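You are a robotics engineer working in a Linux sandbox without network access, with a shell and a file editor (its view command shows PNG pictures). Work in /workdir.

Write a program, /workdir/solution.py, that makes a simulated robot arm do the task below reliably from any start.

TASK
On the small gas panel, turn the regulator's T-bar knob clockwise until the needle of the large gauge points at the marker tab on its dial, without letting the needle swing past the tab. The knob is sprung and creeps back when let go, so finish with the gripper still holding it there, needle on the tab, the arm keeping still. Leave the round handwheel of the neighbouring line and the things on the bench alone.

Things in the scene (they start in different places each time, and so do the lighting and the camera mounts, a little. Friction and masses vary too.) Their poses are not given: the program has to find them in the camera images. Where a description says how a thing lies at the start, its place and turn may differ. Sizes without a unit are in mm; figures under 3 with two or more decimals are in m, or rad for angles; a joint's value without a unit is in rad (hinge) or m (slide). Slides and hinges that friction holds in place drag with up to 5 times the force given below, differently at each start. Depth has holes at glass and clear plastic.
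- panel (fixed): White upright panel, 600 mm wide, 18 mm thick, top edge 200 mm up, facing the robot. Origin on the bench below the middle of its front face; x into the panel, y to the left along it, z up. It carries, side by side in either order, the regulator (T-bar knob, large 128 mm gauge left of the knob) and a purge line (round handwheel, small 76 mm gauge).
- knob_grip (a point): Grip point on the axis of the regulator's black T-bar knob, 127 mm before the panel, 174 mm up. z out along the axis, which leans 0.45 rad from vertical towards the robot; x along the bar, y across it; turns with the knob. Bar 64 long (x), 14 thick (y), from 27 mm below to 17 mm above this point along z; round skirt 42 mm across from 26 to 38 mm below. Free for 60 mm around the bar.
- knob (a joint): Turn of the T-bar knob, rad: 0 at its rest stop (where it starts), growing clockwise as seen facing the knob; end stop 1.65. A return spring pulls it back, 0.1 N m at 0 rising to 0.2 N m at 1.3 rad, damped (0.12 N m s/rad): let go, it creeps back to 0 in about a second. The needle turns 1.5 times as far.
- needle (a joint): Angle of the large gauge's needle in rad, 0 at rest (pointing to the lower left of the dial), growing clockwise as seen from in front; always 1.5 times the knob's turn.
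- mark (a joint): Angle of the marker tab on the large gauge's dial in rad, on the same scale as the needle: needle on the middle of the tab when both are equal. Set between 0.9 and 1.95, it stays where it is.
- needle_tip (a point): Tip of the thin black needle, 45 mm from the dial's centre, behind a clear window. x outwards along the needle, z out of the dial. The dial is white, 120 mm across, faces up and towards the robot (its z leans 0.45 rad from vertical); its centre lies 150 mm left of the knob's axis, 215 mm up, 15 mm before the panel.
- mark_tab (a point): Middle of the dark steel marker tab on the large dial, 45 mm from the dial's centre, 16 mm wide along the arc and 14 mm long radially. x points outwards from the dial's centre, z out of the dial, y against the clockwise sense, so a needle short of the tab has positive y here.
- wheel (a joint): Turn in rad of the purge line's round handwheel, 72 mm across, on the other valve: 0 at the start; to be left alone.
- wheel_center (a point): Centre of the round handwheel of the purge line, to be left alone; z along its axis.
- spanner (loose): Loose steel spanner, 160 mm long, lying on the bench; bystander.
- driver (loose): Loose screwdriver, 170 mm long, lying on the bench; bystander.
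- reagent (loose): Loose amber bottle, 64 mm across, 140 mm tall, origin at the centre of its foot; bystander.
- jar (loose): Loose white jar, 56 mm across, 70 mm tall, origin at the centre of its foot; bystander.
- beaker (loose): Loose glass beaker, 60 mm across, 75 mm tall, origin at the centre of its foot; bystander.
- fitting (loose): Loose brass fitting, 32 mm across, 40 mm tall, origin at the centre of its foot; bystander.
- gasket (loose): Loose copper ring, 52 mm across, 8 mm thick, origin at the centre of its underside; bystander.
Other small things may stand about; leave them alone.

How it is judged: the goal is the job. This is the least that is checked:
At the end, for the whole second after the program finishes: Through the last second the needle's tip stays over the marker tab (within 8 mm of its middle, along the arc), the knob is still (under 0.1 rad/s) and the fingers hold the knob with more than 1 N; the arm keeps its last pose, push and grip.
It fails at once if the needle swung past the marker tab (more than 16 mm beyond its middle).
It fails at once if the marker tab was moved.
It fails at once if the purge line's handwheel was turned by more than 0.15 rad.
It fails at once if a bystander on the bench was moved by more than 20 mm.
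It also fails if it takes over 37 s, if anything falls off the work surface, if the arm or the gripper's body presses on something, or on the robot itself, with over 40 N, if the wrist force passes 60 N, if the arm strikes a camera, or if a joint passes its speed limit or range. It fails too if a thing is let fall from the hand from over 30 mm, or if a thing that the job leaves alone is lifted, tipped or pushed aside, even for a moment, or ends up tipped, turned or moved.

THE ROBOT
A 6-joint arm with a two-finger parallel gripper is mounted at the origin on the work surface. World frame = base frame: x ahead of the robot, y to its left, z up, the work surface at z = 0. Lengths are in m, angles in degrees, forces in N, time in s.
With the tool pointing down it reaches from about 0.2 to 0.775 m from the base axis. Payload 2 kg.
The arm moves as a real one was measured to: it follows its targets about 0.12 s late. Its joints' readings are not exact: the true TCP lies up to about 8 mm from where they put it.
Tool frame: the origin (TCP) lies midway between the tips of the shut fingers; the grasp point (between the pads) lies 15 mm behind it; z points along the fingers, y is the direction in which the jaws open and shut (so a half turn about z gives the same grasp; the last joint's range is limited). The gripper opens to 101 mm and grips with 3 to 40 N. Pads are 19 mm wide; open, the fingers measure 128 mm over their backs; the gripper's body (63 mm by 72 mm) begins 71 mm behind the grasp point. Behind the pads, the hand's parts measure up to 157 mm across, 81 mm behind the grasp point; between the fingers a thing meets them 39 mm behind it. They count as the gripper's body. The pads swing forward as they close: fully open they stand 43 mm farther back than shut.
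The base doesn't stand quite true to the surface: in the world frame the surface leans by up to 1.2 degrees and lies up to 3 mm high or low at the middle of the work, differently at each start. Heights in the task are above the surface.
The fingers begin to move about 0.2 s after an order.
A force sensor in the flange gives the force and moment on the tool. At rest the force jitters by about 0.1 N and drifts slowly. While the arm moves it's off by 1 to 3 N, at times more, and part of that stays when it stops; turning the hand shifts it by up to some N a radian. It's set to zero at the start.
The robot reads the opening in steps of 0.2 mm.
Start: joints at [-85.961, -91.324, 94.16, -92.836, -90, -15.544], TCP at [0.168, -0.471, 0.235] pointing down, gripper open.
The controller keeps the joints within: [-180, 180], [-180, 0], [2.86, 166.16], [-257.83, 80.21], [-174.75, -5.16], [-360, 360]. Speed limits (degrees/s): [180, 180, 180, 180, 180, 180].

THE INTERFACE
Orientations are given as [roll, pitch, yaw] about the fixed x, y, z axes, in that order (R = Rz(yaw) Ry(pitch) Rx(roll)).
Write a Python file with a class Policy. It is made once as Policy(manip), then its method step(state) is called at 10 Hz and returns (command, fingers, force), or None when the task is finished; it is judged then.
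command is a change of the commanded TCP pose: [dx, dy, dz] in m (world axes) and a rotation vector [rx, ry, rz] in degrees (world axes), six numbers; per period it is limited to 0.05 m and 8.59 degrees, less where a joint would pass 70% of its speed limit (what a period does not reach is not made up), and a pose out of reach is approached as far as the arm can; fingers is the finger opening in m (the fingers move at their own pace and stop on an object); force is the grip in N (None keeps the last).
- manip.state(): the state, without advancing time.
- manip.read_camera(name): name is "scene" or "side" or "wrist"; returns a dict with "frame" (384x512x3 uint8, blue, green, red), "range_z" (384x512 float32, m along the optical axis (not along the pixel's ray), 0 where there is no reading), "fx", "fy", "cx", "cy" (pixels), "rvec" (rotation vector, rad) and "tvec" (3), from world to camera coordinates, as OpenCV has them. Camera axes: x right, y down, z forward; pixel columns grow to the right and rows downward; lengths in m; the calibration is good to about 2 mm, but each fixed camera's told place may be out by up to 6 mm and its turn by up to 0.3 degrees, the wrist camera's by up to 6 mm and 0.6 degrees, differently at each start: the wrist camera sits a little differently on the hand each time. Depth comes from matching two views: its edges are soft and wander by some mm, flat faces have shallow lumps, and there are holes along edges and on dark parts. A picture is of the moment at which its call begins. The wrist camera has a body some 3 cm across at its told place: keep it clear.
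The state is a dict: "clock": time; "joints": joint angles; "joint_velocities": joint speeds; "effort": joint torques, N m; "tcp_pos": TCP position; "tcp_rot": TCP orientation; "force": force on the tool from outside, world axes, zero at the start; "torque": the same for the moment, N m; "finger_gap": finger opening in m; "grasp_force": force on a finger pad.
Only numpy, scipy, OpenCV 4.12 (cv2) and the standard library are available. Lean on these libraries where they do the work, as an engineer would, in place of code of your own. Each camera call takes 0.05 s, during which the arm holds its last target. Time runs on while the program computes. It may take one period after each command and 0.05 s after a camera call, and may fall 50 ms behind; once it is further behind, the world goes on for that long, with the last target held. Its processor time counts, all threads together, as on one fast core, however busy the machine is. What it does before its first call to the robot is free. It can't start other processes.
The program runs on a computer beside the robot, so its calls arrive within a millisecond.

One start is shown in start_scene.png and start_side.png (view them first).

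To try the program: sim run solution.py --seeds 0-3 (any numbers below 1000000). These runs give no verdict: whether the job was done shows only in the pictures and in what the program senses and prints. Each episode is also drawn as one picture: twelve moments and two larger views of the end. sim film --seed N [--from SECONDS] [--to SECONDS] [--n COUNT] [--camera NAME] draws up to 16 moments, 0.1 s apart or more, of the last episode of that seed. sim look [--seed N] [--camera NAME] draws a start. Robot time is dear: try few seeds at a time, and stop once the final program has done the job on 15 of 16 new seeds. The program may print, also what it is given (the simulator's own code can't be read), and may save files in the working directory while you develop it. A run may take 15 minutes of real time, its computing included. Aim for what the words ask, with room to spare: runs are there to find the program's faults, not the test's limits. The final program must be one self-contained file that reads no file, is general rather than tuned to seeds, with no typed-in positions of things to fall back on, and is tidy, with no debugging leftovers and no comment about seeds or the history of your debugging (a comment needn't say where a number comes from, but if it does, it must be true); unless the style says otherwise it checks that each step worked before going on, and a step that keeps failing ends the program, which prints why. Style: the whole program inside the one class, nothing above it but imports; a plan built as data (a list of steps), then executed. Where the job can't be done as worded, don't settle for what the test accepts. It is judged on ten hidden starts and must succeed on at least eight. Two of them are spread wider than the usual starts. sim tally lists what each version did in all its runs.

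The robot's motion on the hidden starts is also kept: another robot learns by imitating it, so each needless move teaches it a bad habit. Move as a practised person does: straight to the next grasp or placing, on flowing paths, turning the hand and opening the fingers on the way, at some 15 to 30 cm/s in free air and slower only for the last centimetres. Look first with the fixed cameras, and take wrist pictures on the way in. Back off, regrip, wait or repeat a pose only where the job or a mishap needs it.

View /workdir/start_scene.png

View /workdir/start_side.png

```bash
cd /workdir; ls -la; sim --help; sim run --help; sim look --help; sim film --help; python3 -V; nproc
```

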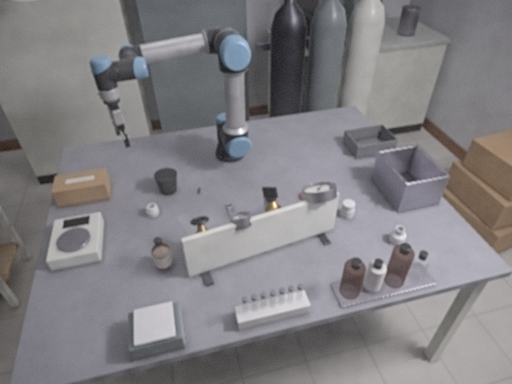

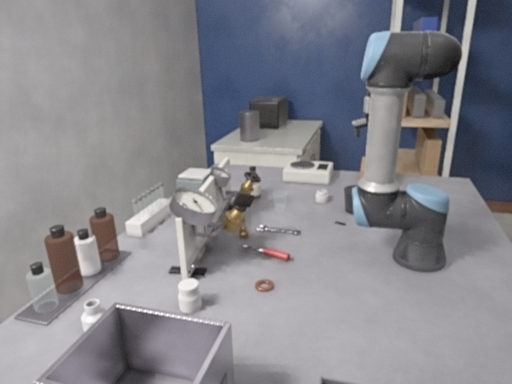

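```text
total 488
drwxr-xr-x  3 agent agent   4096 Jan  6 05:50 .
drwxr-xr-x 23 root  root    4096 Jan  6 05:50 ..
drwxr-xr-x  2 agent agent   4096 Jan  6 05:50 pics
-rw-r--r--  1 agent agent 246637 Jan  1  1970 start_scene.png
-rw-r--r--  1 agent agent 236931 Jan  1  1970 start_side.png
usage: sim [-h] {run,look,film,tally} ...

positional arguments:
  {run,look,film,tally}

options:
  -h, --help            show this help message and exit
usage: sim run [-h] [--seeds SEEDS] [--film] program

positional arguments:
  program

options:
  -h, --help     show this help message and exit
  --seeds SEEDS
  --film
usage: sim look [-h] [--seed SEED] [--camera CAMERA]

options:
  -h, --help       show this help message and exit
  --seed SEED
  --camera CAMERA
usage: sim film [-h] [--seed SEED] [--from START] [--to STOP] [--n N]
                [--camera CAMERA]

options:
  -h, --help       show this help message and exit
  --seed SEED
  --from START
  --to STOP
  --n N
  --camera CAMERA
Python 3.13.15
4
```

```bash
cd /workdir; mkdir -p d; cat > cap.py <<'E'
import numpy as np, pickle, os, time
class Policy:
    def __init__(s, m): s.m=m
    def step(s, st):
        d={n:s.m.read_camera(n) for n in ("scene","side","wrist")}
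        d['state']=st
        k=len([f for f in os.listdir('d') if f.startswith('s')])
        pickle.dump(d,open('d/s%02d.pkl'%k,'wb'))
        print(k,st)
        for n in ("scene","side","wrist"):
            print(n,{a:b for a,b in d[n].items() if a not in('frame','range_z')})
        return None
E
sim run cap.py --seeds 0-7; ls d pics; sim tally; python3 -c "import matplotlib, cv2, scipy"
```

```text
seed 0: ran (1.45 s)
  peaks (forces smoothed over 0.04 s; joint_speed as a share of its limit): {'wrist_N': 0.02, 'joint_speed': 0.0}
  printed:
    0 {'clock': 0.0, 'joints': array([-85.960858  , -91.32374297,  94.1605716 , -92.83635155,
           -90.00021046, -15.54480335]), 'joint_velocities': array([ 0.01259202, -0.01340305, -0.0633508 ,  0.01914043, -0.06976444,
            0.00171247]), 'effort': array([-1.40903834e-01, -2.11508740e+01, -2.25051268e+01, -2.44827805e+00,
           -9.48473240e-03,  1.84012344e-02]), 'tcp_pos': array([ 0.16759581, -0.47106359,  0.23498797]), 'tcp_rot': array([ 1.79999925e+02,  5.16040142e-04, -7.04160547e+01]), 'force': array([0., 0., 0.]), 'torque': array([-5.79647586e-05, -8.15582672e-04,  4.93354440e-04]), 'grasp_force': 0.0, 'finger_gap': 0.100793}
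    scene {'fx': 378.1592398091575, 'fy': 378.1592398091575, 'cx': 256.5705242832253, 'cy': 188.92254379686764, 'rvec': array([ 1.88190289,  1.47001452, -0.64259631]), 'tvec': array([-0.13855851, -0.20807192,  1.95611375])}
    side {'fx': 390.47965708192896, 'fy': 390.47965708192896, 'cx': 256.6193339826123, 'cy': 193.03498869922274, 'rvec': array([ 0.40093817, -2.42158672,  1.67871496]), 'tvec': array([0.48764864, 0.20660148, 1.16758443])}
    wrist {'fx': 411.15482937122425, 'fy': 411.15482937122425, 'cx': 256.93101227490007, 'cy': 190.32647094076307, 'rvec': array([-0.51435618,  2.97267548,  0.59315404]), 'tvec': array([0.01647559, 0.3849855 , 0.60178257])}
seed 1: ran (1.45 s)
  peaks (forces smoothed over 0.04 s; joint_speed as a share of its limit): {'wrist_N': 0.03, 'joint_speed': 0.0}
  printed:
    2 {'clock': 0.0, 'joints': array([-85.960858  , -91.32374297,  94.15988405, -92.83635155,
           -90.00021046, -15.5441158 ]), 'joint_velocities': array([ 0.00380918,  0.01356442, -0.01499722,  0.00900209,  0.10270079,
            0.04000469]), 'effort': array([  0.4165342 , -21.66927297, -22.44778892,  -2.42179459,
             0.07052566,   0.04293998]), 'tcp_pos': array([ 0.16759611, -0.47106782,  0.23499387]), 'tcp_rot': array([ 1.79999741e+02, -1.46362583e-04, -7.04167422e+01]), 'force': array([0., 0., 0.]), 'torque': array([0.00945307, 0.00630168, 0.00356202]), 'grasp_force': 0.0, 'finger_gap': 0.100793}
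    scene {'fx': 378.1592398091575, 'fy': 378.1592398091575, 'cx': 256.5705242832253, 'cy': 188.92254379686764, 'rvec': array([ 1.87956709,  1.42584447, -0.66456169]), 'tvec': array([-0.15746622, -0.20038573,  1.94164626])}
    side {'fx': 390.47965708192896, 'fy': 390.47965708192896, 'cx': 256.6193339826123, 'cy': 193.03498869922274, 'rvec': array([ 0.36176538, -2.42473298,  1.67343386]), 'tvec': array([0.49580046, 0.1901679 , 1.19076757])}
    wrist {'fx': 411.15482937122425, 'fy': 411.15482937122425, 'cx': 256.93101227490007, 'cy': 190.32647094076307, 'rvec': array([-0.51435617,  2.97267548,  0.59315394]), 'tvec': array([0.01647918, 0.38498653, 0.60178027])}
seed 2: ran (1.45 s)
  peaks (forces smoothed over 0.04 s; joint_speed as a share of its limit): {'wrist_N': 0.02, 'joint_speed': 0.0}
  printed:
    3 {'clock': 0.0, 'joints': array([-85.96017045, -91.32374297,  94.15988405, -92.83635155,
           -90.00021046, -15.5441158 ]), 'joint_velocities': array([-0.02370615, -0.01970469,  0.00565669,  0.02318576, -0.03101385,
           -0.03210909]), 'effort': array([-2.70889409e-01, -2.11493348e+01, -2.25130821e+01, -2.45315169e+00,
           -1.26461625e-02, -3.31801065e-02]), 'tcp_pos': array([ 0.16760176, -0.4710658 ,  0.23499387]), 'tcp_rot': array([ 1.79999741e+02, -1.46362583e-04, -7.04160547e+01]), 'force': array([0., 0., 0.]), 'torque': array([-0.00014512,  0.00137332,  0.00103561]), 'grasp_force': 0.0, 'finger_gap': 0.100793}
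    scene {'fx': 378.1592398091575, 'fy': 378.1592398091575, 'cx': 256.5705242832253, 'cy': 188.92254379686764, 'rvec': array([ 1.89342527,  1.46576546, -0.66065745]), 'tvec': array([-0.12565748, -0.22705332,  1.95835885])}
    side {'fx': 390.47965708192896, 'fy': 390.47965708192896, 'cx': 256.6193339826123, 'cy': 193.03498869922274, 'rvec': array([ 0.38939978, -2.42918517,  1.6446562 ]), 'tvec': array([0.50073505, 0.20212104, 1.19567845])}
    wrist {'fx': 411.15482937122425, 'fy': 411.15482937122425, 'cx': 256.93101227490007, 'cy': 190.32647094076307, 'rvec': array([-0.51435617,  2.97267531,  0.59315368]), 'tvec': array([0.01648227, 0.3849882 , 0.6017784 ])}
seed 3: ran (1.45 s)
  peaks (forces smoothed over 0.04 s; joint_speed as a share of its limit): {'wrist_N': 0.02, 'joint_speed': 0.0}
  printed:
    1 {'clock': 0.0, 'joints': array([-85.960858  , -91.32374297,  94.15988405, -92.83635155,
           -89.99952291, -15.5441158 ]), 'joint_velocities': array([-0.00798237,  0.02830187,  0.02759427, -0.00687743,  0.01898053,
           -0.02606442]), 'effort': array([-5.00854409e-01, -2.16008832e+01, -2.24936948e+01, -2.38466231e+00,
           -1.78860988e-02, -6.58424244e-03]), 'tcp_pos': array([ 0.1676001 , -0.47106753,  0.23499387]), 'tcp_rot': array([-1.79999597e+02, -3.30612237e-04, -7.04167422e+01]), 'force': array([0., 0., 0.]), 'torque': array([-0.00744187,  0.0011656 ,  0.00567313]), 'grasp_force': 0.0, 'finger_gap': 0.100793}
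    scene {'fx': 378.1592398091575, 'fy': 378.1592398091575, 'cx': 256.5705242832253, 'cy': 188.92254379686764, 'rvec': array([ 1.90406409,  1.47744207, -0.6410205 ]), 'tvec': array([-0.12444075, -0.23862837,  1.95346147])}
    side {'fx': 390.47965708192896, 'fy': 390.47965708192896, 'cx': 256.6193339826123, 'cy': 193.03498869922274, 'rvec': array([ 0.36357807, -2.38128211,  1.70737551]), 'tvec': array([0.47292268, 0.20712585, 1.18696626])}
    wrist {'fx': 411.15482937122425, 'fy': 411.15482937122425, 'cx': 256.93101227490007, 'cy': 190.32647094076307, 'rvec': array([-0.51435622,  2.97267546,  0.59315377]), 'tvec': array([0.01647741, 0.38498747, 0.60178141])}
seed 4: ran (1.45 s)
  peaks (forces smoothed over 0.04 s; joint_speed as a share of its limit): {'wrist_N': 0.03, 'joint_speed': 0.0}
  printed:
    5 {'clock': 0.0, 'joints': array([-85.960858  , -91.32374297,  94.15988405, -92.83635155,
           -90.00021046, -15.5441158 ]), 'joint_velocities': array([-0.00768647,  0.0071587 , -0.02177633, -0.00086217, -0.01988238,
            0.02204611]), 'effort': array([  0.34225166, -21.86217274, -22.47665275,  -2.40693016,
            -0.02545408,  -0.0252536 ]), 'tcp_pos': array([ 0.16759611, -0.47106782,  0.23499387]), 'tcp_rot': array([ 1.79999741e+02, -1.46362583e-04, -7.04167422e+01]), 'force': array([0., 0., 0.]), 'torque': array([ 0.00132013, -0.00246908,  0.0115541 ]), 'grasp_force': 0.0, 'finger_gap': 0.100793}
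    scene {'fx': 378.1592398091575, 'fy': 378.1592398091575, 'cx': 256.5705242832253, 'cy': 188.92254379686764, 'rvec': array([ 1.87923603,  1.44369186, -0.6899028 ]), 'tvec': array([-0.14715657, -0.17765431,  1.96522358])}
    side {'fx': 390.47965708192896, 'fy': 390.47965708192896, 'cx': 256.6193339826123, 'cy': 193.03498869922274, 'rvec': array([ 0.36539491, -2.45081215,  1.6847214 ]), 'tvec': array([0.47069697, 0.21163662, 1.18146504])}
    wrist {'fx': 411.15482937122425, 'fy': 411.15482937122425, 'cx': 256.93101227490007, 'cy': 190.32647094076307, 'rvec': array([-0.51435641,  2.97267544,  0.59315386]), 'tvec': array([0.01647968, 0.38498588, 0.60177993])}
seed 5: ran (1.45 s)
  peaks (forces smoothed over 0.04 s; joint_speed as a share of its limit): {'wrist_N': 0.02, 'joint_speed': 0.0}
  printed:
    4 {'clock': 0.0, 'joints': array([-85.960858  , -91.32374297,  94.15988405, -92.83635155,
           -90.00021046, -15.54480335]), 'joint_velocities': array([-0.00460627,  0.0454403 , -0.00037578, -0.05831435,  0.00995785,
           -0.0015057 ]), 'effort': array([-2.51826144e-01, -2.11187955e+01, -2.25796620e+01, -2.42001255e+00,
           -5.98393014e-02,  2.14900554e-02]), 'tcp_pos': array([ 0.16759611, -0.47106782,  0.23499387]), 'tcp_rot': array([ 1.79999741e+02, -1.46359473e-04, -7.04160547e+01]), 'force': array([0., 0., 0.]), 'torque': array([-0.01111956, -0.00391087, -0.00094865]), 'grasp_force': 0.0, 'finger_gap': 0.100793}
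    scene {'fx': 378.1592398091575, 'fy': 378.1592398091575, 'cx': 256.5705242832253, 'cy': 188.92254379686764, 'rvec': array([ 1.86291729,  1.47511706, -0.63336868]), 'tvec': array([-0.13040981, -0.21680553,  1.95222895])}
    side {'fx': 390.47965708192896, 'fy': 390.47965708192896, 'cx': 256.6193339826123, 'cy': 193.03498869922274, 'rvec': array([ 0.34445998, -2.40703109,  1.65804092]), 'tvec': array([0.48872005, 0.2027283 , 1.18454233])}
    wrist {'fx': 411.15482937122425, 'fy': 411.15482937122425, 'cx': 256.93101227490007, 'cy': 190.32647094076307, 'rvec': array([-0.51435611,  2.97267544,  0.59315395]), 'tvec': array([0.01647997, 0.38498784, 0.60177982])}
seed 6: ran (1.45 s)
  peaks (forces smoothed over 0.04 s; joint_speed as a share of its limit): {'wrist_N': 0.03, 'joint_speed': 0.0}
  printed:
    6 {'clock': 0.0, 'joints': array([-85.960858  , -91.32374297,  94.15988405, -92.83635155,
           -90.00021046, -15.5441158 ]), 'joint_velocities': array([-0.02222905,  0.02203949,  0.03105917, -0.06902968,  0.0038235 ,
            0.02908339]), 'effort': array([ 2.55982249e-01, -2.15680444e+01, -2.24891046e+01, -2.37588575e+00,
            6.33058752e-02,  2.06356580e-02]), 'tcp_pos': array([ 0.16759611, -0.47106782,  0.23499387]), 'tcp_rot': array([ 1.79999741e+02, -1.46362583e-04, -7.04167422e+01]), 'force': array([0., 0., 0.]), 'torque': array([ 0.00137534, -0.00744139,  0.00513111]), 'grasp_force': 0.0, 'finger_gap': 0.100793}
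    scene {'fx': 378.1592398091575, 'fy': 378.1592398091575, 'cx': 256.5705242832253, 'cy': 188.92254379686764, 'rvec': array([ 1.88589665,  1.44639585, -0.65979026]), 'tvec': array([-0.1495104 , -0.2033635 ,  1.95754057])}
    side {'fx': 390.47965708192896, 'fy': 390.47965708192896, 'cx': 256.6193339826123, 'cy': 193.03498869922274, 'rvec': array([ 0.40040099, -2.42474261,  1.71585696]), 'tvec': array([0.46828906, 0.24018562, 1.17984478])}
    wrist {'fx': 411.15482937122425, 'fy': 411.15482937122425, 'cx': 256.93101227490007, 'cy': 190.32647094076307, 'rvec': array([-0.5143562 ,  2.97267541,  0.59315368]), 'tvec': array([0.01647847, 0.38498699, 0.60178076])}
seed 7: ran (1.45 s)
  peaks (forces smoothed over 0.04 s; joint_speed as a share of its limit): {'wrist_N': 0.03, 'joint_speed': 0.0}
  printed:
    7 {'clock': 0.0, 'joints': array([-85.960858  , -91.32374297,  94.15988405, -92.83703909,
           -90.00021046, -15.54480335]), 'joint_velocities': array([-0.00666506,  0.0083365 ,  0.02943242, -0.05726641,  0.03740438,
           -0.02882073]), 'effort': array([ -0.441012  , -21.05592762, -22.55785753,  -2.35114778,
            -0.05821199,  -0.06405325]), 'tcp_pos': array([ 0.16759639, -0.47107181,  0.23499507]), 'tcp_rot': array([ 1.79999557e+02, -8.08759088e-04, -7.04160547e+01]), 'force': array([0., 0., 0.]), 'torque': array([ 0.00876911, -0.00305654, -0.00809656]), 'grasp_force': 0.0, 'finger_gap': 0.100793}
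    scene {'fx': 378.1592398091575, 'fy': 378.1592398091575, 'cx': 256.5705242832253, 'cy': 188.92254379686764, 'rvec': array([ 1.90676271,  1.43423343, -0.65107695]), 'tvec': array([-0.13638308, -0.21285841,  1.92723545])}
    side {'fx': 390.47965708192896, 'fy': 390.47965708192896, 'cx': 256.6193339826123, 'cy': 193.03498869922274, 'rvec': array([ 0.34214559, -2.42697425,  1.61857391]), 'tvec': array([0.48548254, 0.16760525, 1.17549372])}
    wrist {'fx': 411.15482937122425, 'fy': 411.15482937122425, 'cx': 256.93101227490007, 'cy': 190.32647094076307, 'rvec': array([-0.51435625,  2.97267529,  0.59315407]), 'tvec': array([0.01648204, 0.38498784, 0.60177857])}
8 run
d:
s00.pkl
s01.pkl
s02.pkl
s03.pkl
s04.pkl
s05.pkl
s06.pkl
s07.pkl

pics:
version 1, cap.py: 8 runs, on seeds 0-7; peak wrist force 0 N, highest fall 0 mm, largest shift of a thing to be left alone 0 mm
The program as it stands hasn't run.
Traceback (most recent call last):
  File "<string>", line 1, in <module>
    import matplotlib, cv2, scipy
ModuleNotFoundError: No module named 'matplotlib'
```

```bash
cd /workdir; cat > v.py <<'E'
import numpy as np,cv2,pickle
from scipy.spatial.transform import Rotation as Ro
def load(k): return pickle.load(open('d/s%02d.pkl'%k,'rb'))
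def cloud(c):
    z=c['range_z'];v,u=np.mgrid[:384,:512]
    P=np.stack([(u-c['cx'])/c['fx']*z,(v-c['cy'])/c['fy']*z,z],-1)
    R=cv2.Rodrigues(c['rvec'])[0]
    return (P-c['tvec'])@R, z>0
if __name__=='__main__':
    d=load(0)
    for n in('scene','side','wrist'):
        c=d[n];R=cv2.Rodrigues(c['rvec'])[0];print(n,-R.T@c['tvec'],R)
    Rt=Ro.from_euler('xyz',d['state']['tcp_rot'],degrees=True).as_matrix()
    print(Rt.T@(-R.T@c['tvec']-d['state']['tcp_pos']),Rt.T@R.T)
    cv2.imwrite('a.png',np.vstack([np.hstack([cv2.resize(load(4*j+i)['scene']['frame'][140:320,140:380],None,fx=2,fy=2,interpolation=cv2.INTER_CUBIC) for i in range(4)]) for j in range(2)]))
    cv2.imwrite('b.png',np.vstack([np.hstack([cv2.resize(load(4*j+i)['side']['frame'][130:310,120:360],None,fx=2,fy=2,interpolation=cv2.INTER_CUBIC) for i in range(4)]) for j in range(2)]))
    ims=[]
    for k in range(8):
      row=[]
      for n in('scene','side'):
        P,ok=cloud(load(k)[n]);P=P[ok];P=P[np.argsort(P[:,2])]
        P=P[(P[:,2]<.35)]
        im=np.zeros((480,400),np.uint8)
        i=((.6-P[:,1])*400).astype(int);j=(P[:,0]*400).astype(int);m=(i>=0)&(i<480)&(j>=0)&(j<400)
        im[i[m],j[m]]=np.clip(P[m,2]*800+30,1,255)
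        row.append(cv2.applyColorMap(im,cv2.COLORMAP_TURBO))
      ims.append(np.hstack(row))
    cv2.imwrite('c.png',np.vstack([np.hstack(ims[2*j:2*j+2]) for j in range(3)]))
    cv2.imwrite('w.png',d['wrist']['frame'])
E
python3 v.py
```

View /workdir/a.png

View /workdir/b.png

View /workdir/c.png

View /workdir/w.png

```text
scene [ 1.58012619 -0.28145526  1.14579997] [[ 0.24887042  0.96841112  0.01560154]
 [ 0.6462323  -0.1540327  -0.74743411]
 [-0.72142035  0.19609646 -0.66415273]]
side [0.15337988 1.12358447 0.59813989] [[-0.94983833 -0.31237757  0.01508013]
 [-0.12371425  0.33101403 -0.93548089]
 [ 0.28723151 -0.89042123 -0.35305537]]
wrist [ 0.21269275 -0.54680352  0.40791573] [[-9.41846808e-01 -3.36042454e-01  2.43196379e-04]
 [-3.10215058e-01  8.69736559e-01  3.83829305e-01]
 [-1.29194459e-01  3.61432963e-01 -9.23404031e-01]]
[ 0.08647286 -0.01710083 -0.17292856] [[ 9.07512559e-04 -9.23407220e-01 -3.83820638e-01]
 [ 9.99999559e-01  7.45158748e-04  5.71692008e-04]
 [-2.41897222e-04 -3.83820988e-01  9.23407489e-01]]
```

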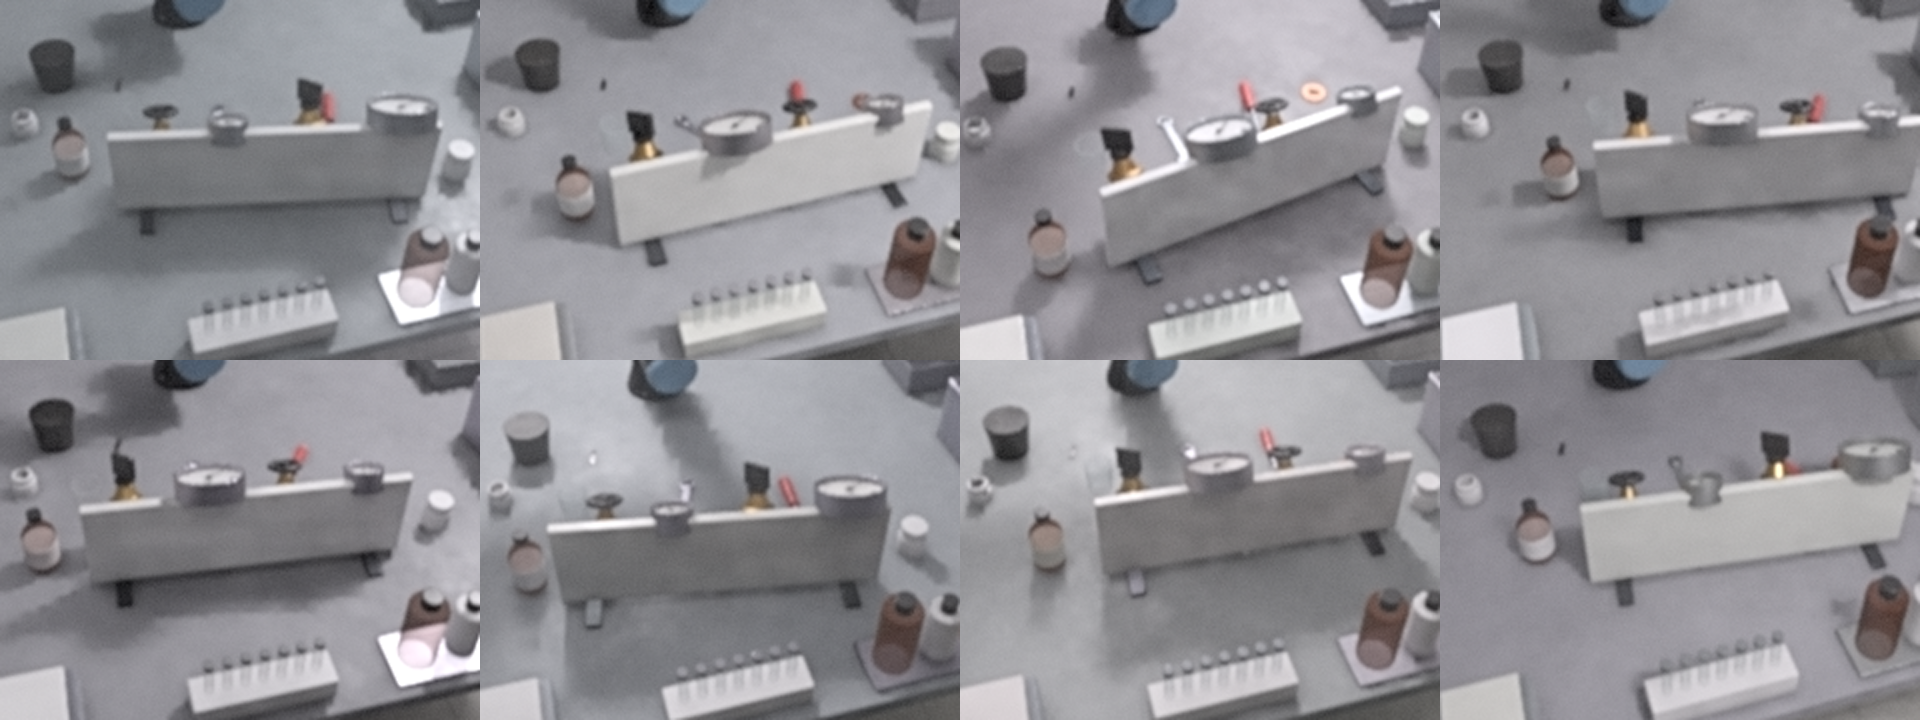

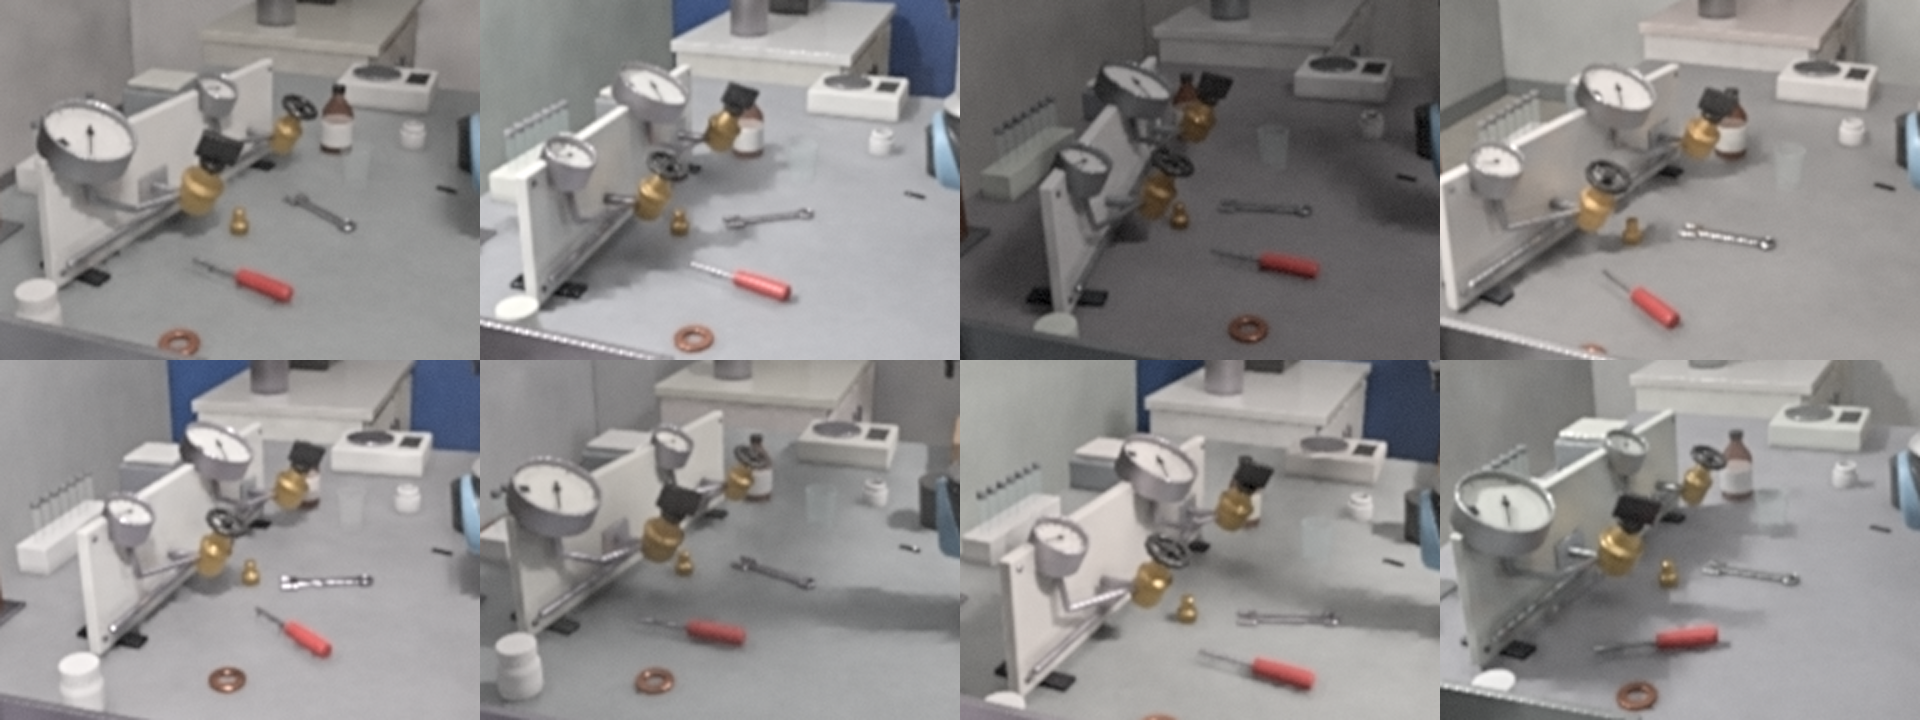

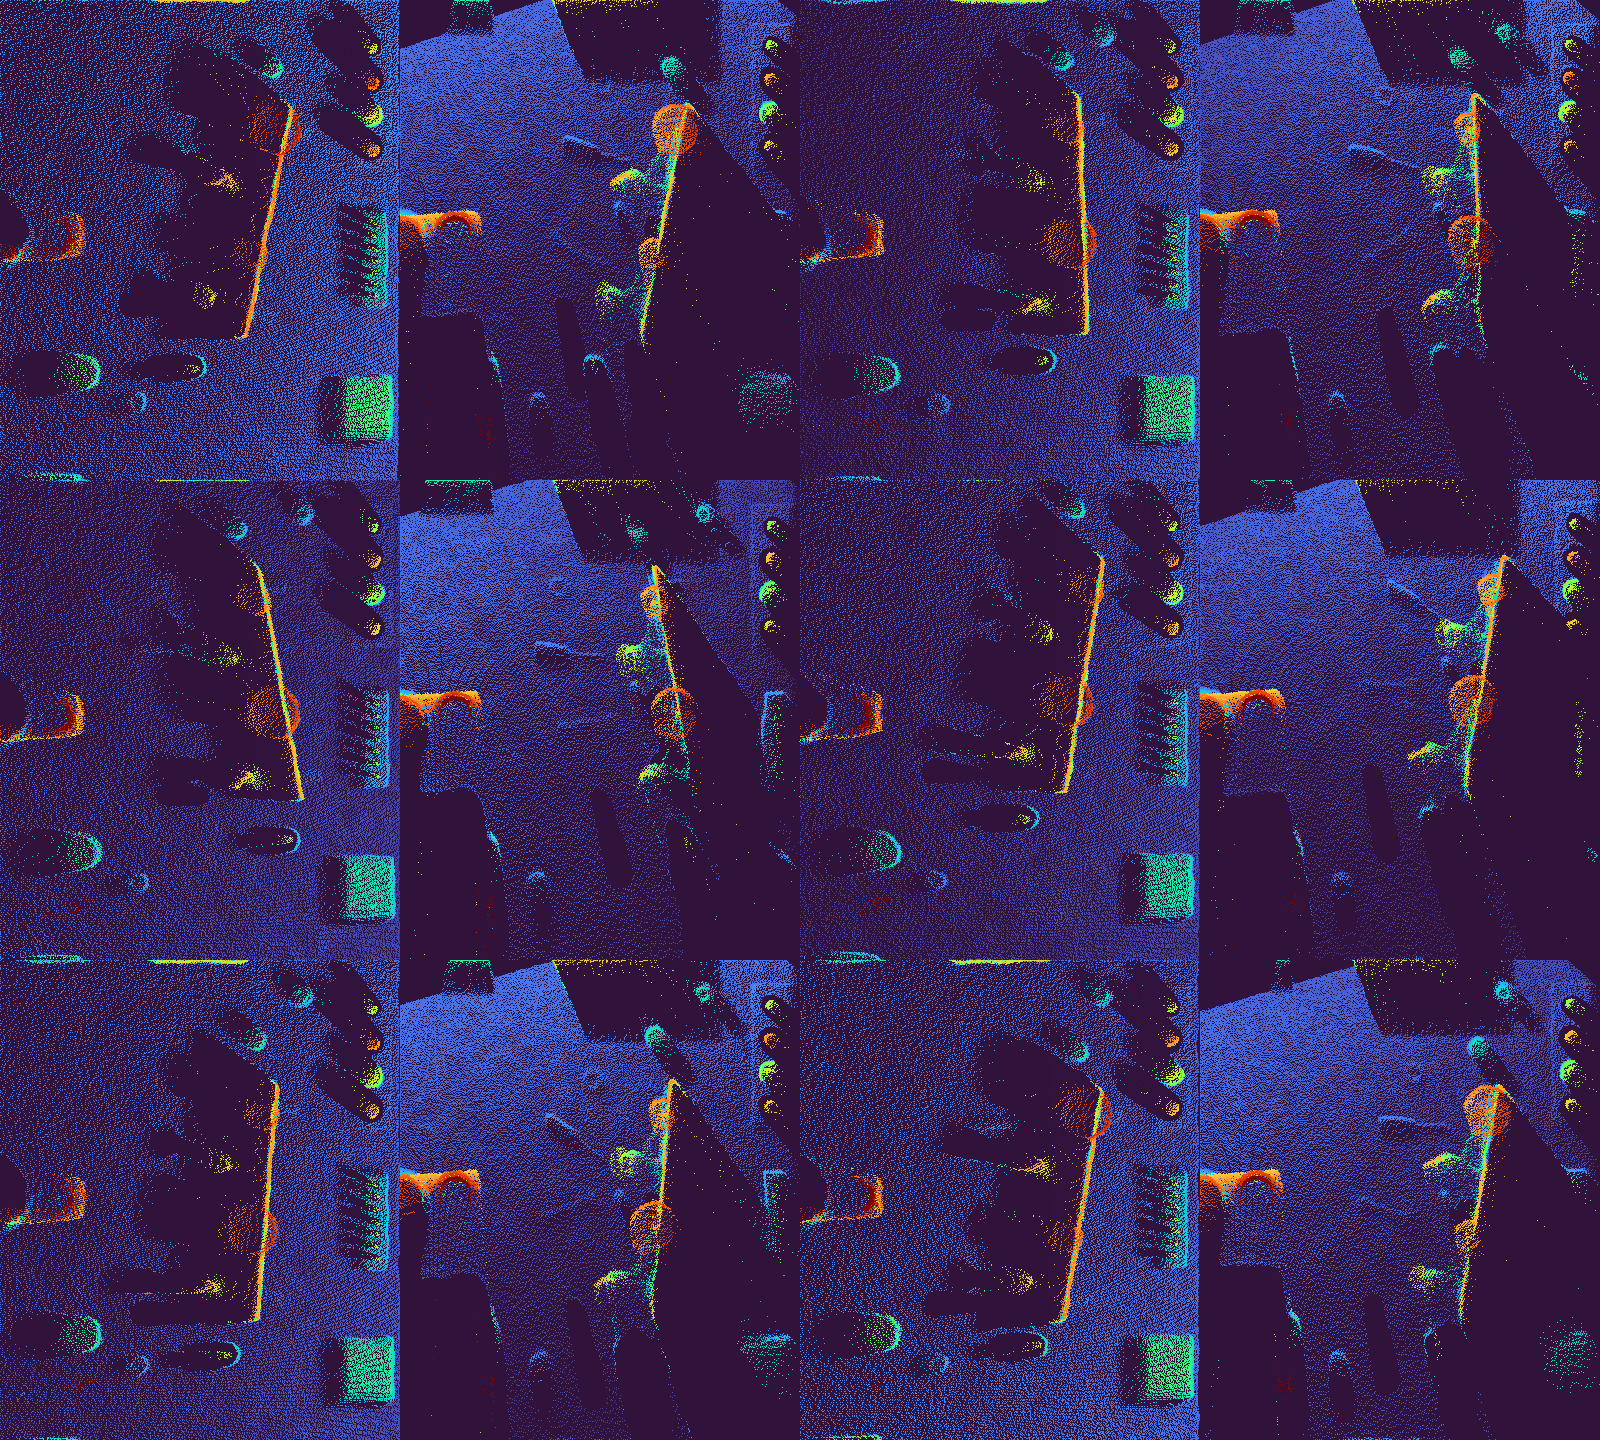

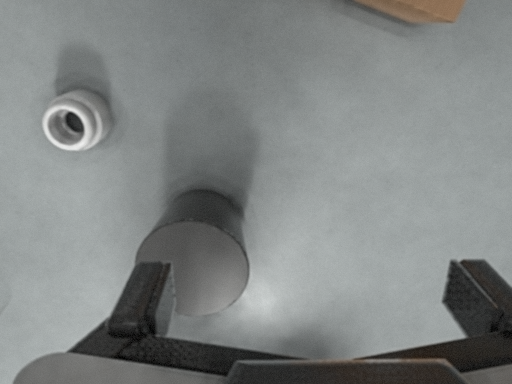

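```bash
cd /workdir; cat > pan.py <<'E'
import numpy as np,cv2,time
from scipy.spatial.transform import Rotation as Ro
def cloud(c):
    z=c['range_z'];v,u=np.nonzero(z>0);z=z[v,u]
    P=np.stack([(u-c['cx'])/c['fx']*z,(v-c['cy'])/c['fy']*z,z],-1)
    return (P-c['tvec'])@cv2.Rodrigues(c['rvec'])[0]
def find(scene,side,verbose=False):
    A,B=cloud(scene),cloud(side)
    def near(P):
        r=np.hypot(P[:,0],P[:,1]);return P[(r>.25)&(r<1.0)&(P[:,0]>.2)&(P[:,2]>-.04)&(P[:,2]<.3)]
    A,B=near(A),near(B)
    F=A[::5];c=np.zeros(3)
    X=np.c_[F[:,:2],np.ones(len(F))]
    for tol in(.03,.015,.008,.005):
        m=abs(F[:,2]-X@c)<tol;c=np.linalg.lstsq(X[m],F[m,2],rcond=None)[0]
    up=np.array([-c[0],-c[1],1]);up/=np.linalg.norm(up)
    h=A@up-c[2]
    W=A[(h>.05)&(h<.17)];W=W-np.outer(W@up-c[2],up)
    best=(0,)
    for a in np.radians(np.arange(-60,61,1.)):
        d=W[:,0]*np.cos(a)+W[:,1]*np.sin(a)
        H=np.convolve(np.bincount(((d+1)/.004).astype(int)),np.ones(3),'same')
        if H.max()>best[0]:best=(H.max(),a,(H.argmax()+.5)*.004-1)
    _,a,d=best;n=np.array([np.cos(a),np.sin(a),0]);o=n*d
    for tol in(.012,.008):
        m=abs((W-o)@n)<tol
        t=W@np.cross(up,n); m&=abs(t-np.median(t[m]))<.33
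        o=W[m].mean(0);n=np.linalg.svd(W[m]-o,full_matrices=False)[2][0];n=np.cross(n,up);n*=np.sign(n[0])
    R=np.c_[n,np.cross(up,n),up]
    t=(W[m]-o)@R[:,1];lo,hi=np.percentile(t,[.5,99.5])
    o=o+R[:,1]*(lo+hi)/2-.018*n
    Q=(np.vstack([A,B])-o)@R
    Q=Q[(abs(Q[:,0])<.1)&(abs(Q[:,1])<.4)&(Q[:,2]>.17)]
    s,cc=np.sin(.45),np.cos(.45)
    D=Q-[-.015,0,.215];u=D[:,0]*cc+D[:,2]*s;w=-D[:,0]*s+D[:,2]*cc
    m=(abs(w)<.025)&(u>.025)&(u<.075)
    y=Q[m,1];ys=np.arange(-.35,.35,.004)
    cnt=np.array([(abs(y-k)<.055).sum() for k in ys]);y0=ys[cnt.argmax()]
    m=(abs(w)<.025)&(np.hypot(u,Q[:,1]-y0)<.08)&(Q[:,2]>.207)
    y1=np.mean(np.percentile(Q[m,1],[2,98]))
    if verbose:print('yaw %.1f'%np.degrees(np.arctan2(n[1],n[0])),o.round(3),'len %.3f'%(hi-lo),'y0 %.3f y1 %.3f'%(y0,y1),cnt.max(),cnt[abs(ys-y0)>.14].max(),np.ptp(np.percentile(Q[m,1],[2,98])).round(3),np.median(w[m]).round(4),c.round(4))
    return o,R,y1
if __name__=='__main__':
    from v import load
    ims=[]
    for k in range(8):
        d=load(k);t=time.time();o,R,y=find(d['scene'],d['side'],1);print(time.time()-t)
        s,c=np.sin(.45),np.cos(.45)
        K=R@np.array([[c,0,-s],[0,1,0],[s,0,c]])
        C=o+R@[-.015,y,.215];G=o+R@[-.127,y-.15,.174]
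        cam=d['side'];im=cv2.resize(cam['frame'],None,fx=4,fy=4,interpolation=cv2.INTER_CUBIC)
        a=np.linspace(0,6.28,24);pts=np.vstack([C+np.c_[.06*np.cos(a),.06*np.sin(a),0*a]@K.T,G,G+K[:,2]*.017])
        uv=cv2.projectPoints(pts,cam['rvec'],cam['tvec'],np.array([[cam['fx'],0,cam['cx']],[0,cam['fy'],cam['cy']],[0,0,1]]),None)[0][:,0]
        for p in uv:cv2.circle(im,tuple((p*4+1.5).astype(int)),1,(0,0,255),-1)
        x,y=(uv[:24].mean(0)*4).astype(int);ims.append(im[y-120:y+160,x-120:x+360])
    cv2.imwrite('a.png',np.vstack([np.hstack(ims[:4]),np.hstack(ims[4:])]))
E
python3 pan.py
```

View /workdir/a.png

```text
yaw -11.2 [0.654 0.049 0.015] len 0.579 y0 0.226 y1 0.230 532 35 0.114 -0.0133 [-0.006   0.0152  0.0187]
0.08236408233642578
yaw 2.0 [ 0.693  0.062 -0.001] len 0.588 y0 -0.066 y1 -0.065 455 89 0.127 0.0042 [ 0.0212  0.0047 -0.0157]
0.06043648719787598
yaw 10.5 [ 0.683  0.088 -0.007] len 0.587 y0 -0.070 y1 -0.070 469 63 0.127 0.0008 [-0.016   0.003   0.0033]
0.05991792678833008
yaw -9.2 [ 0.694  0.115 -0.   ] len 0.583 y0 -0.070 y1 -0.066 555 104 0.124 -0.0038 [ 0.0034  0.0192 -0.0048]
0.054991722106933594
yaw -4.8 [ 0.65  -0.004  0.002] len 0.585 y0 -0.070 y1 -0.064 427 46 0.124 -0.0033 [-0.0029  0.0163  0.0041]
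0.05805039405822754
yaw -9.3 [ 0.688 -0.01   0.009] len 0.583 y0 0.222 y1 0.230 578 57 0.121 -0.0114 [-0.0145 -0.0021  0.0188]
0.05671811103820801
yaw -2.7 [0.634 0.101 0.006] len 0.581 y0 -0.066 y1 -0.062 431 29 0.13 0.0031 [-0.0142  0.0053  0.0144]
0.06469869613647461
yaw -6.4 [0.668 0.095 0.007] len 0.580 y0 0.226 y1 0.229 665 72 0.125 -0.0057 [0.0053 0.0181 0.0017]
0.055271148681640625
```

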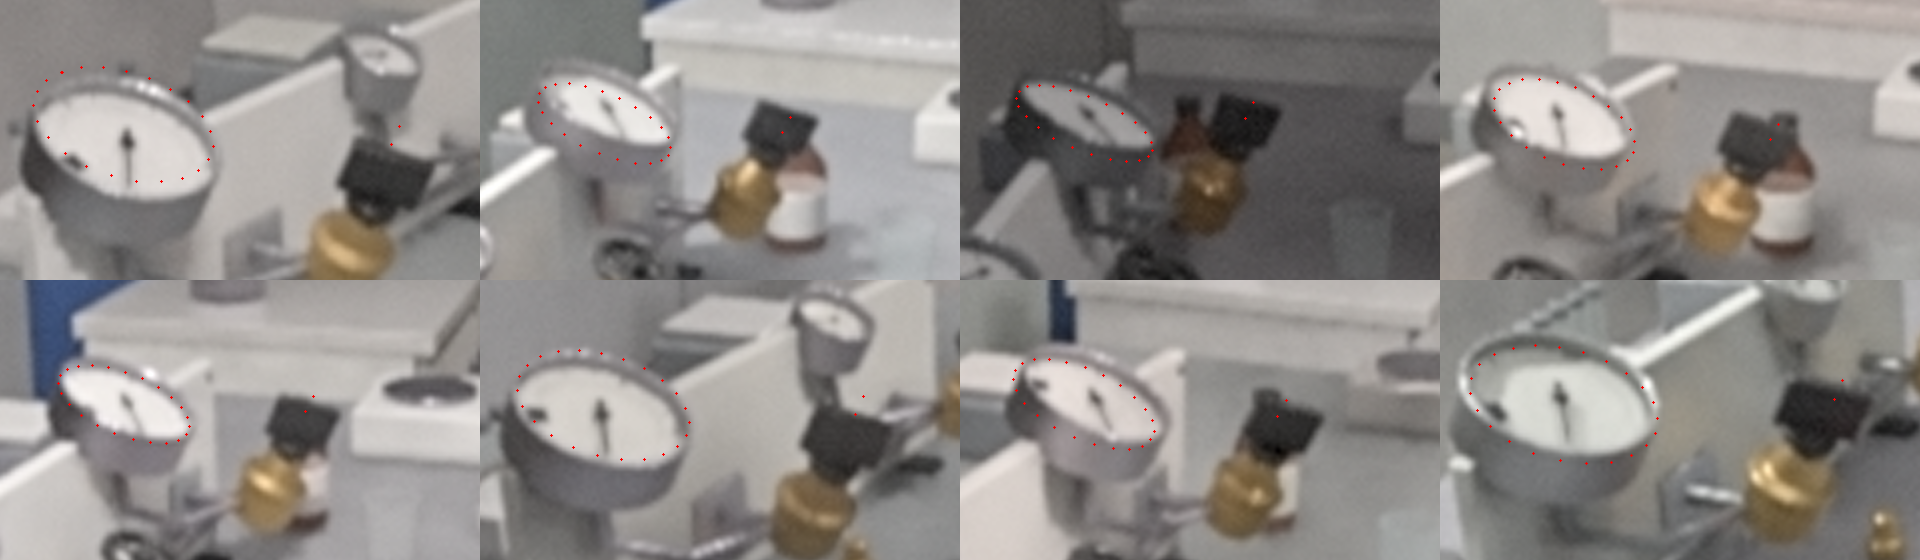

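```bash
cd /workdir; cat > opt.py <<'E'
import numpy as np
from scipy.optimize import minimize
from scipy.spatial.transform import Rotation as Ro
s,c=np.sin(.45),np.cos(.45)
K=np.array([[c,0,-s],[0,1,0],[s,0,c]])
cp=np.array([.0865,-.017,-.173]);cR=np.array([[0,-.9234,-.3838],[1,0,0],[0,-.3838,.9234]])
p0=np.array([.1676,-.471,.235]);R0=Ro.from_euler('xyz',[180,0,-70.4],degrees=True)
for yaw in (0,180):
 for gy in(-.17,.13):
  G=np.array([.54,gy,.174]);C=G+[.112,.15,.041]
  Rg=Ro.from_matrix(K)*Ro.from_euler('xyz',[180,0,yaw],degrees=True)
  pre=G+K[:,2]*.06
  a=np.linspace(0,6.28,16);rim=C+np.c_[.08*np.cos(a),.08*np.sin(a),0*a]@K.T
  def un(x):return G+K@x[:3],Ro.from_matrix(K)*Ro.from_rotvec(x[3:])*Ro.from_matrix(K.T)*Rg
  def cost(x):
    p,R=un(x);return np.linalg.norm(p-p0)+np.linalg.norm(p-pre)+.15*((R*R0.inv()).magnitude()+(R*Rg.inv()).magnitude())+.05*(R*Rg.inv()).magnitude()**2
  def con(x):
    p,R=un(x);M=R.as_matrix();o=p+M@cp;Q=(rim-o)@(M@cR);u=256+411*Q[:,0]/Q[:,2];v=190+411*Q[:,1]/Q[:,2]
    d=(o-C)/np.linalg.norm(o-C)
    return np.r_[u/400,(512-u)/400,v/400,(265-v)/400,d@K[:,2]-np.cos(np.radians(38)),x[2]-.1]
  r=minimize(cost,[0,0,.2,0,0,0.],constraints=dict(type='ineq',fun=con),method='SLSQP')
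  p,R=un(r.x);print(yaw,gy,r.x[:3].round(3),np.degrees(r.x[3:]).round(),'cost',round(r.fun,3),'direct',np.linalg.norm(pre-p0)+.15*(Rg*R0.inv()).magnitude(),p.round(3),R.as_matrix()[:,2].round(2),np.degrees([(R*R0.inv()).magnitude(),(R*Rg.inv()).magnitude(),(Rg*R0.inv()).magnitude()]).round())
E
python3 opt.py
```

```text
0 -0.17 [-0.001 -0.012  0.1  ] [ 13. -11. -25.] cost 0.735 direct 0.6536539983461718 [ 0.495 -0.182  0.264] [ 0.62  0.18 -0.76] [62. 30. 74.]
0 0.13 [ 0.008 -0.018  0.101] [ 13. -10. -22.] cost 0.97 direct 0.8884373623537016 [0.503 0.112 0.268] [ 0.61  0.19 -0.77] [63. 28. 74.]
180 -0.17 [ 0.019 -0.031  0.188] [ 3. -4.  1.] cost 0.863 direct 0.751117844230081 [ 0.475 -0.201  0.352] [ 0.49  0.05 -0.87] [111.   5. 112.]
180 0.13 [ 0.03  -0.038  0.186] [ 4. -2.  2.] cost 1.093 direct 0.985901208237611 [0.486 0.092 0.355] [ 0.47  0.07 -0.88] [109.   5. 112.]
```

```bash
cd /workdir; cat > f.py <<'E'
from v import *
rows=[]
for k in range(8):
    d=load(k);c=d['wrist'];P,ok=cloud(c);Rt=Ro.from_euler('xyz',d['state']['tcp_rot'],degrees=True).as_matrix()
    T=(P-d['state']['tcp_pos'])@Rt
    z=cv2.applyColorMap(np.clip((T[...,2]+.11)*3000,0,255).astype(np.uint8),cv2.COLORMAP_TURBO);z[~ok]=0
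    rows.append(np.hstack([(255*(c['frame'][220:]/255)**.6).astype(np.uint8),z[220:]]))
    m=ok&(T[...,2]>-.06)&(T[...,2]<0)
    for sg in(-1,1):
        q=T[m&(T[...,1]*sg>0)];print(k,len(q),(np.percentile(q,[3,50,97],axis=0).T*1000).round(1).tolist() if len(q) else '')
cv2.imwrite('a.png',np.hstack([np.vstack(rows[:4]),np.vstack(rows[4:])]))
E
python3 f.py
```

View /workdir/a.png

```text
0 1251 [[-31.0, 5.6, 7.5], [-68.7, -51.4, -47.9], [-59.7, -53.5, -23.6]]
0 1932 [[-26.0, 2.5, 7.7], [52.4, 53.7, 71.5], [-59.7, -52.9, -28.7]]
1 1293 [[-25.4, 9.1, 11.6], [-73.5, -52.7, -49.3], [-59.5, -54.1, -24.8]]
1 1725 [[-19.9, 6.2, 11.4], [50.3, 51.6, 67.7], [-59.6, -53.8, -31.2]]
2 1421 [[-23.8, 6.0, 7.8], [-74.0, -57.2, -53.7], [-59.6, -52.9, -29.0]]
2 1931 [[-17.5, 3.5, 8.4], [46.6, 47.8, 63.3], [-59.6, -53.0, -31.8]]
3 1567 [[-30.1, 4.1, 6.0], [-71.1, -52.3, -48.6], [-59.5, -52.4, -22.9]]
3 2007 [[-23.4, 0.7, 5.6], [51.2, 52.5, 70.4], [-59.6, -52.2, -27.6]]
4 1795 [[-19.1, 12.2, 14.3], [-74.4, -51.6, -48.1], [-59.4, -50.9, -20.4]]
4 2416 [[-11.6, 8.7, 13.8], [52.1, 53.5, 66.4], [-59.4, -51.0, -30.8]]
5 1807 [[-19.8, 9.2, 11.0], [-72.9, -53.1, -49.3], [-59.5, -50.1, -20.6]]
5 2445 [[-12.8, 6.8, 11.5], [50.5, 51.6, 67.1], [-59.3, -50.2, -30.3]]
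6 1091 [[-29.8, 8.1, 10.7], [-71.6, -51.2, -47.5], [-59.7, -54.2, -21.8]]
6 1557 [[-23.2, 5.8, 11.0], [52.0, 53.3, 68.4], [-59.5, -54.3, -32.7]]
7 1412 [[-28.3, 7.9, 10.1], [-85.9, -54.9, -51.2], [-59.6, -53.1, -23.8]]
7 1823 [[-17.4, 5.7, 10.9], [49.0, 50.2, 67.1], [-59.6, -52.7, -26.2]]
```

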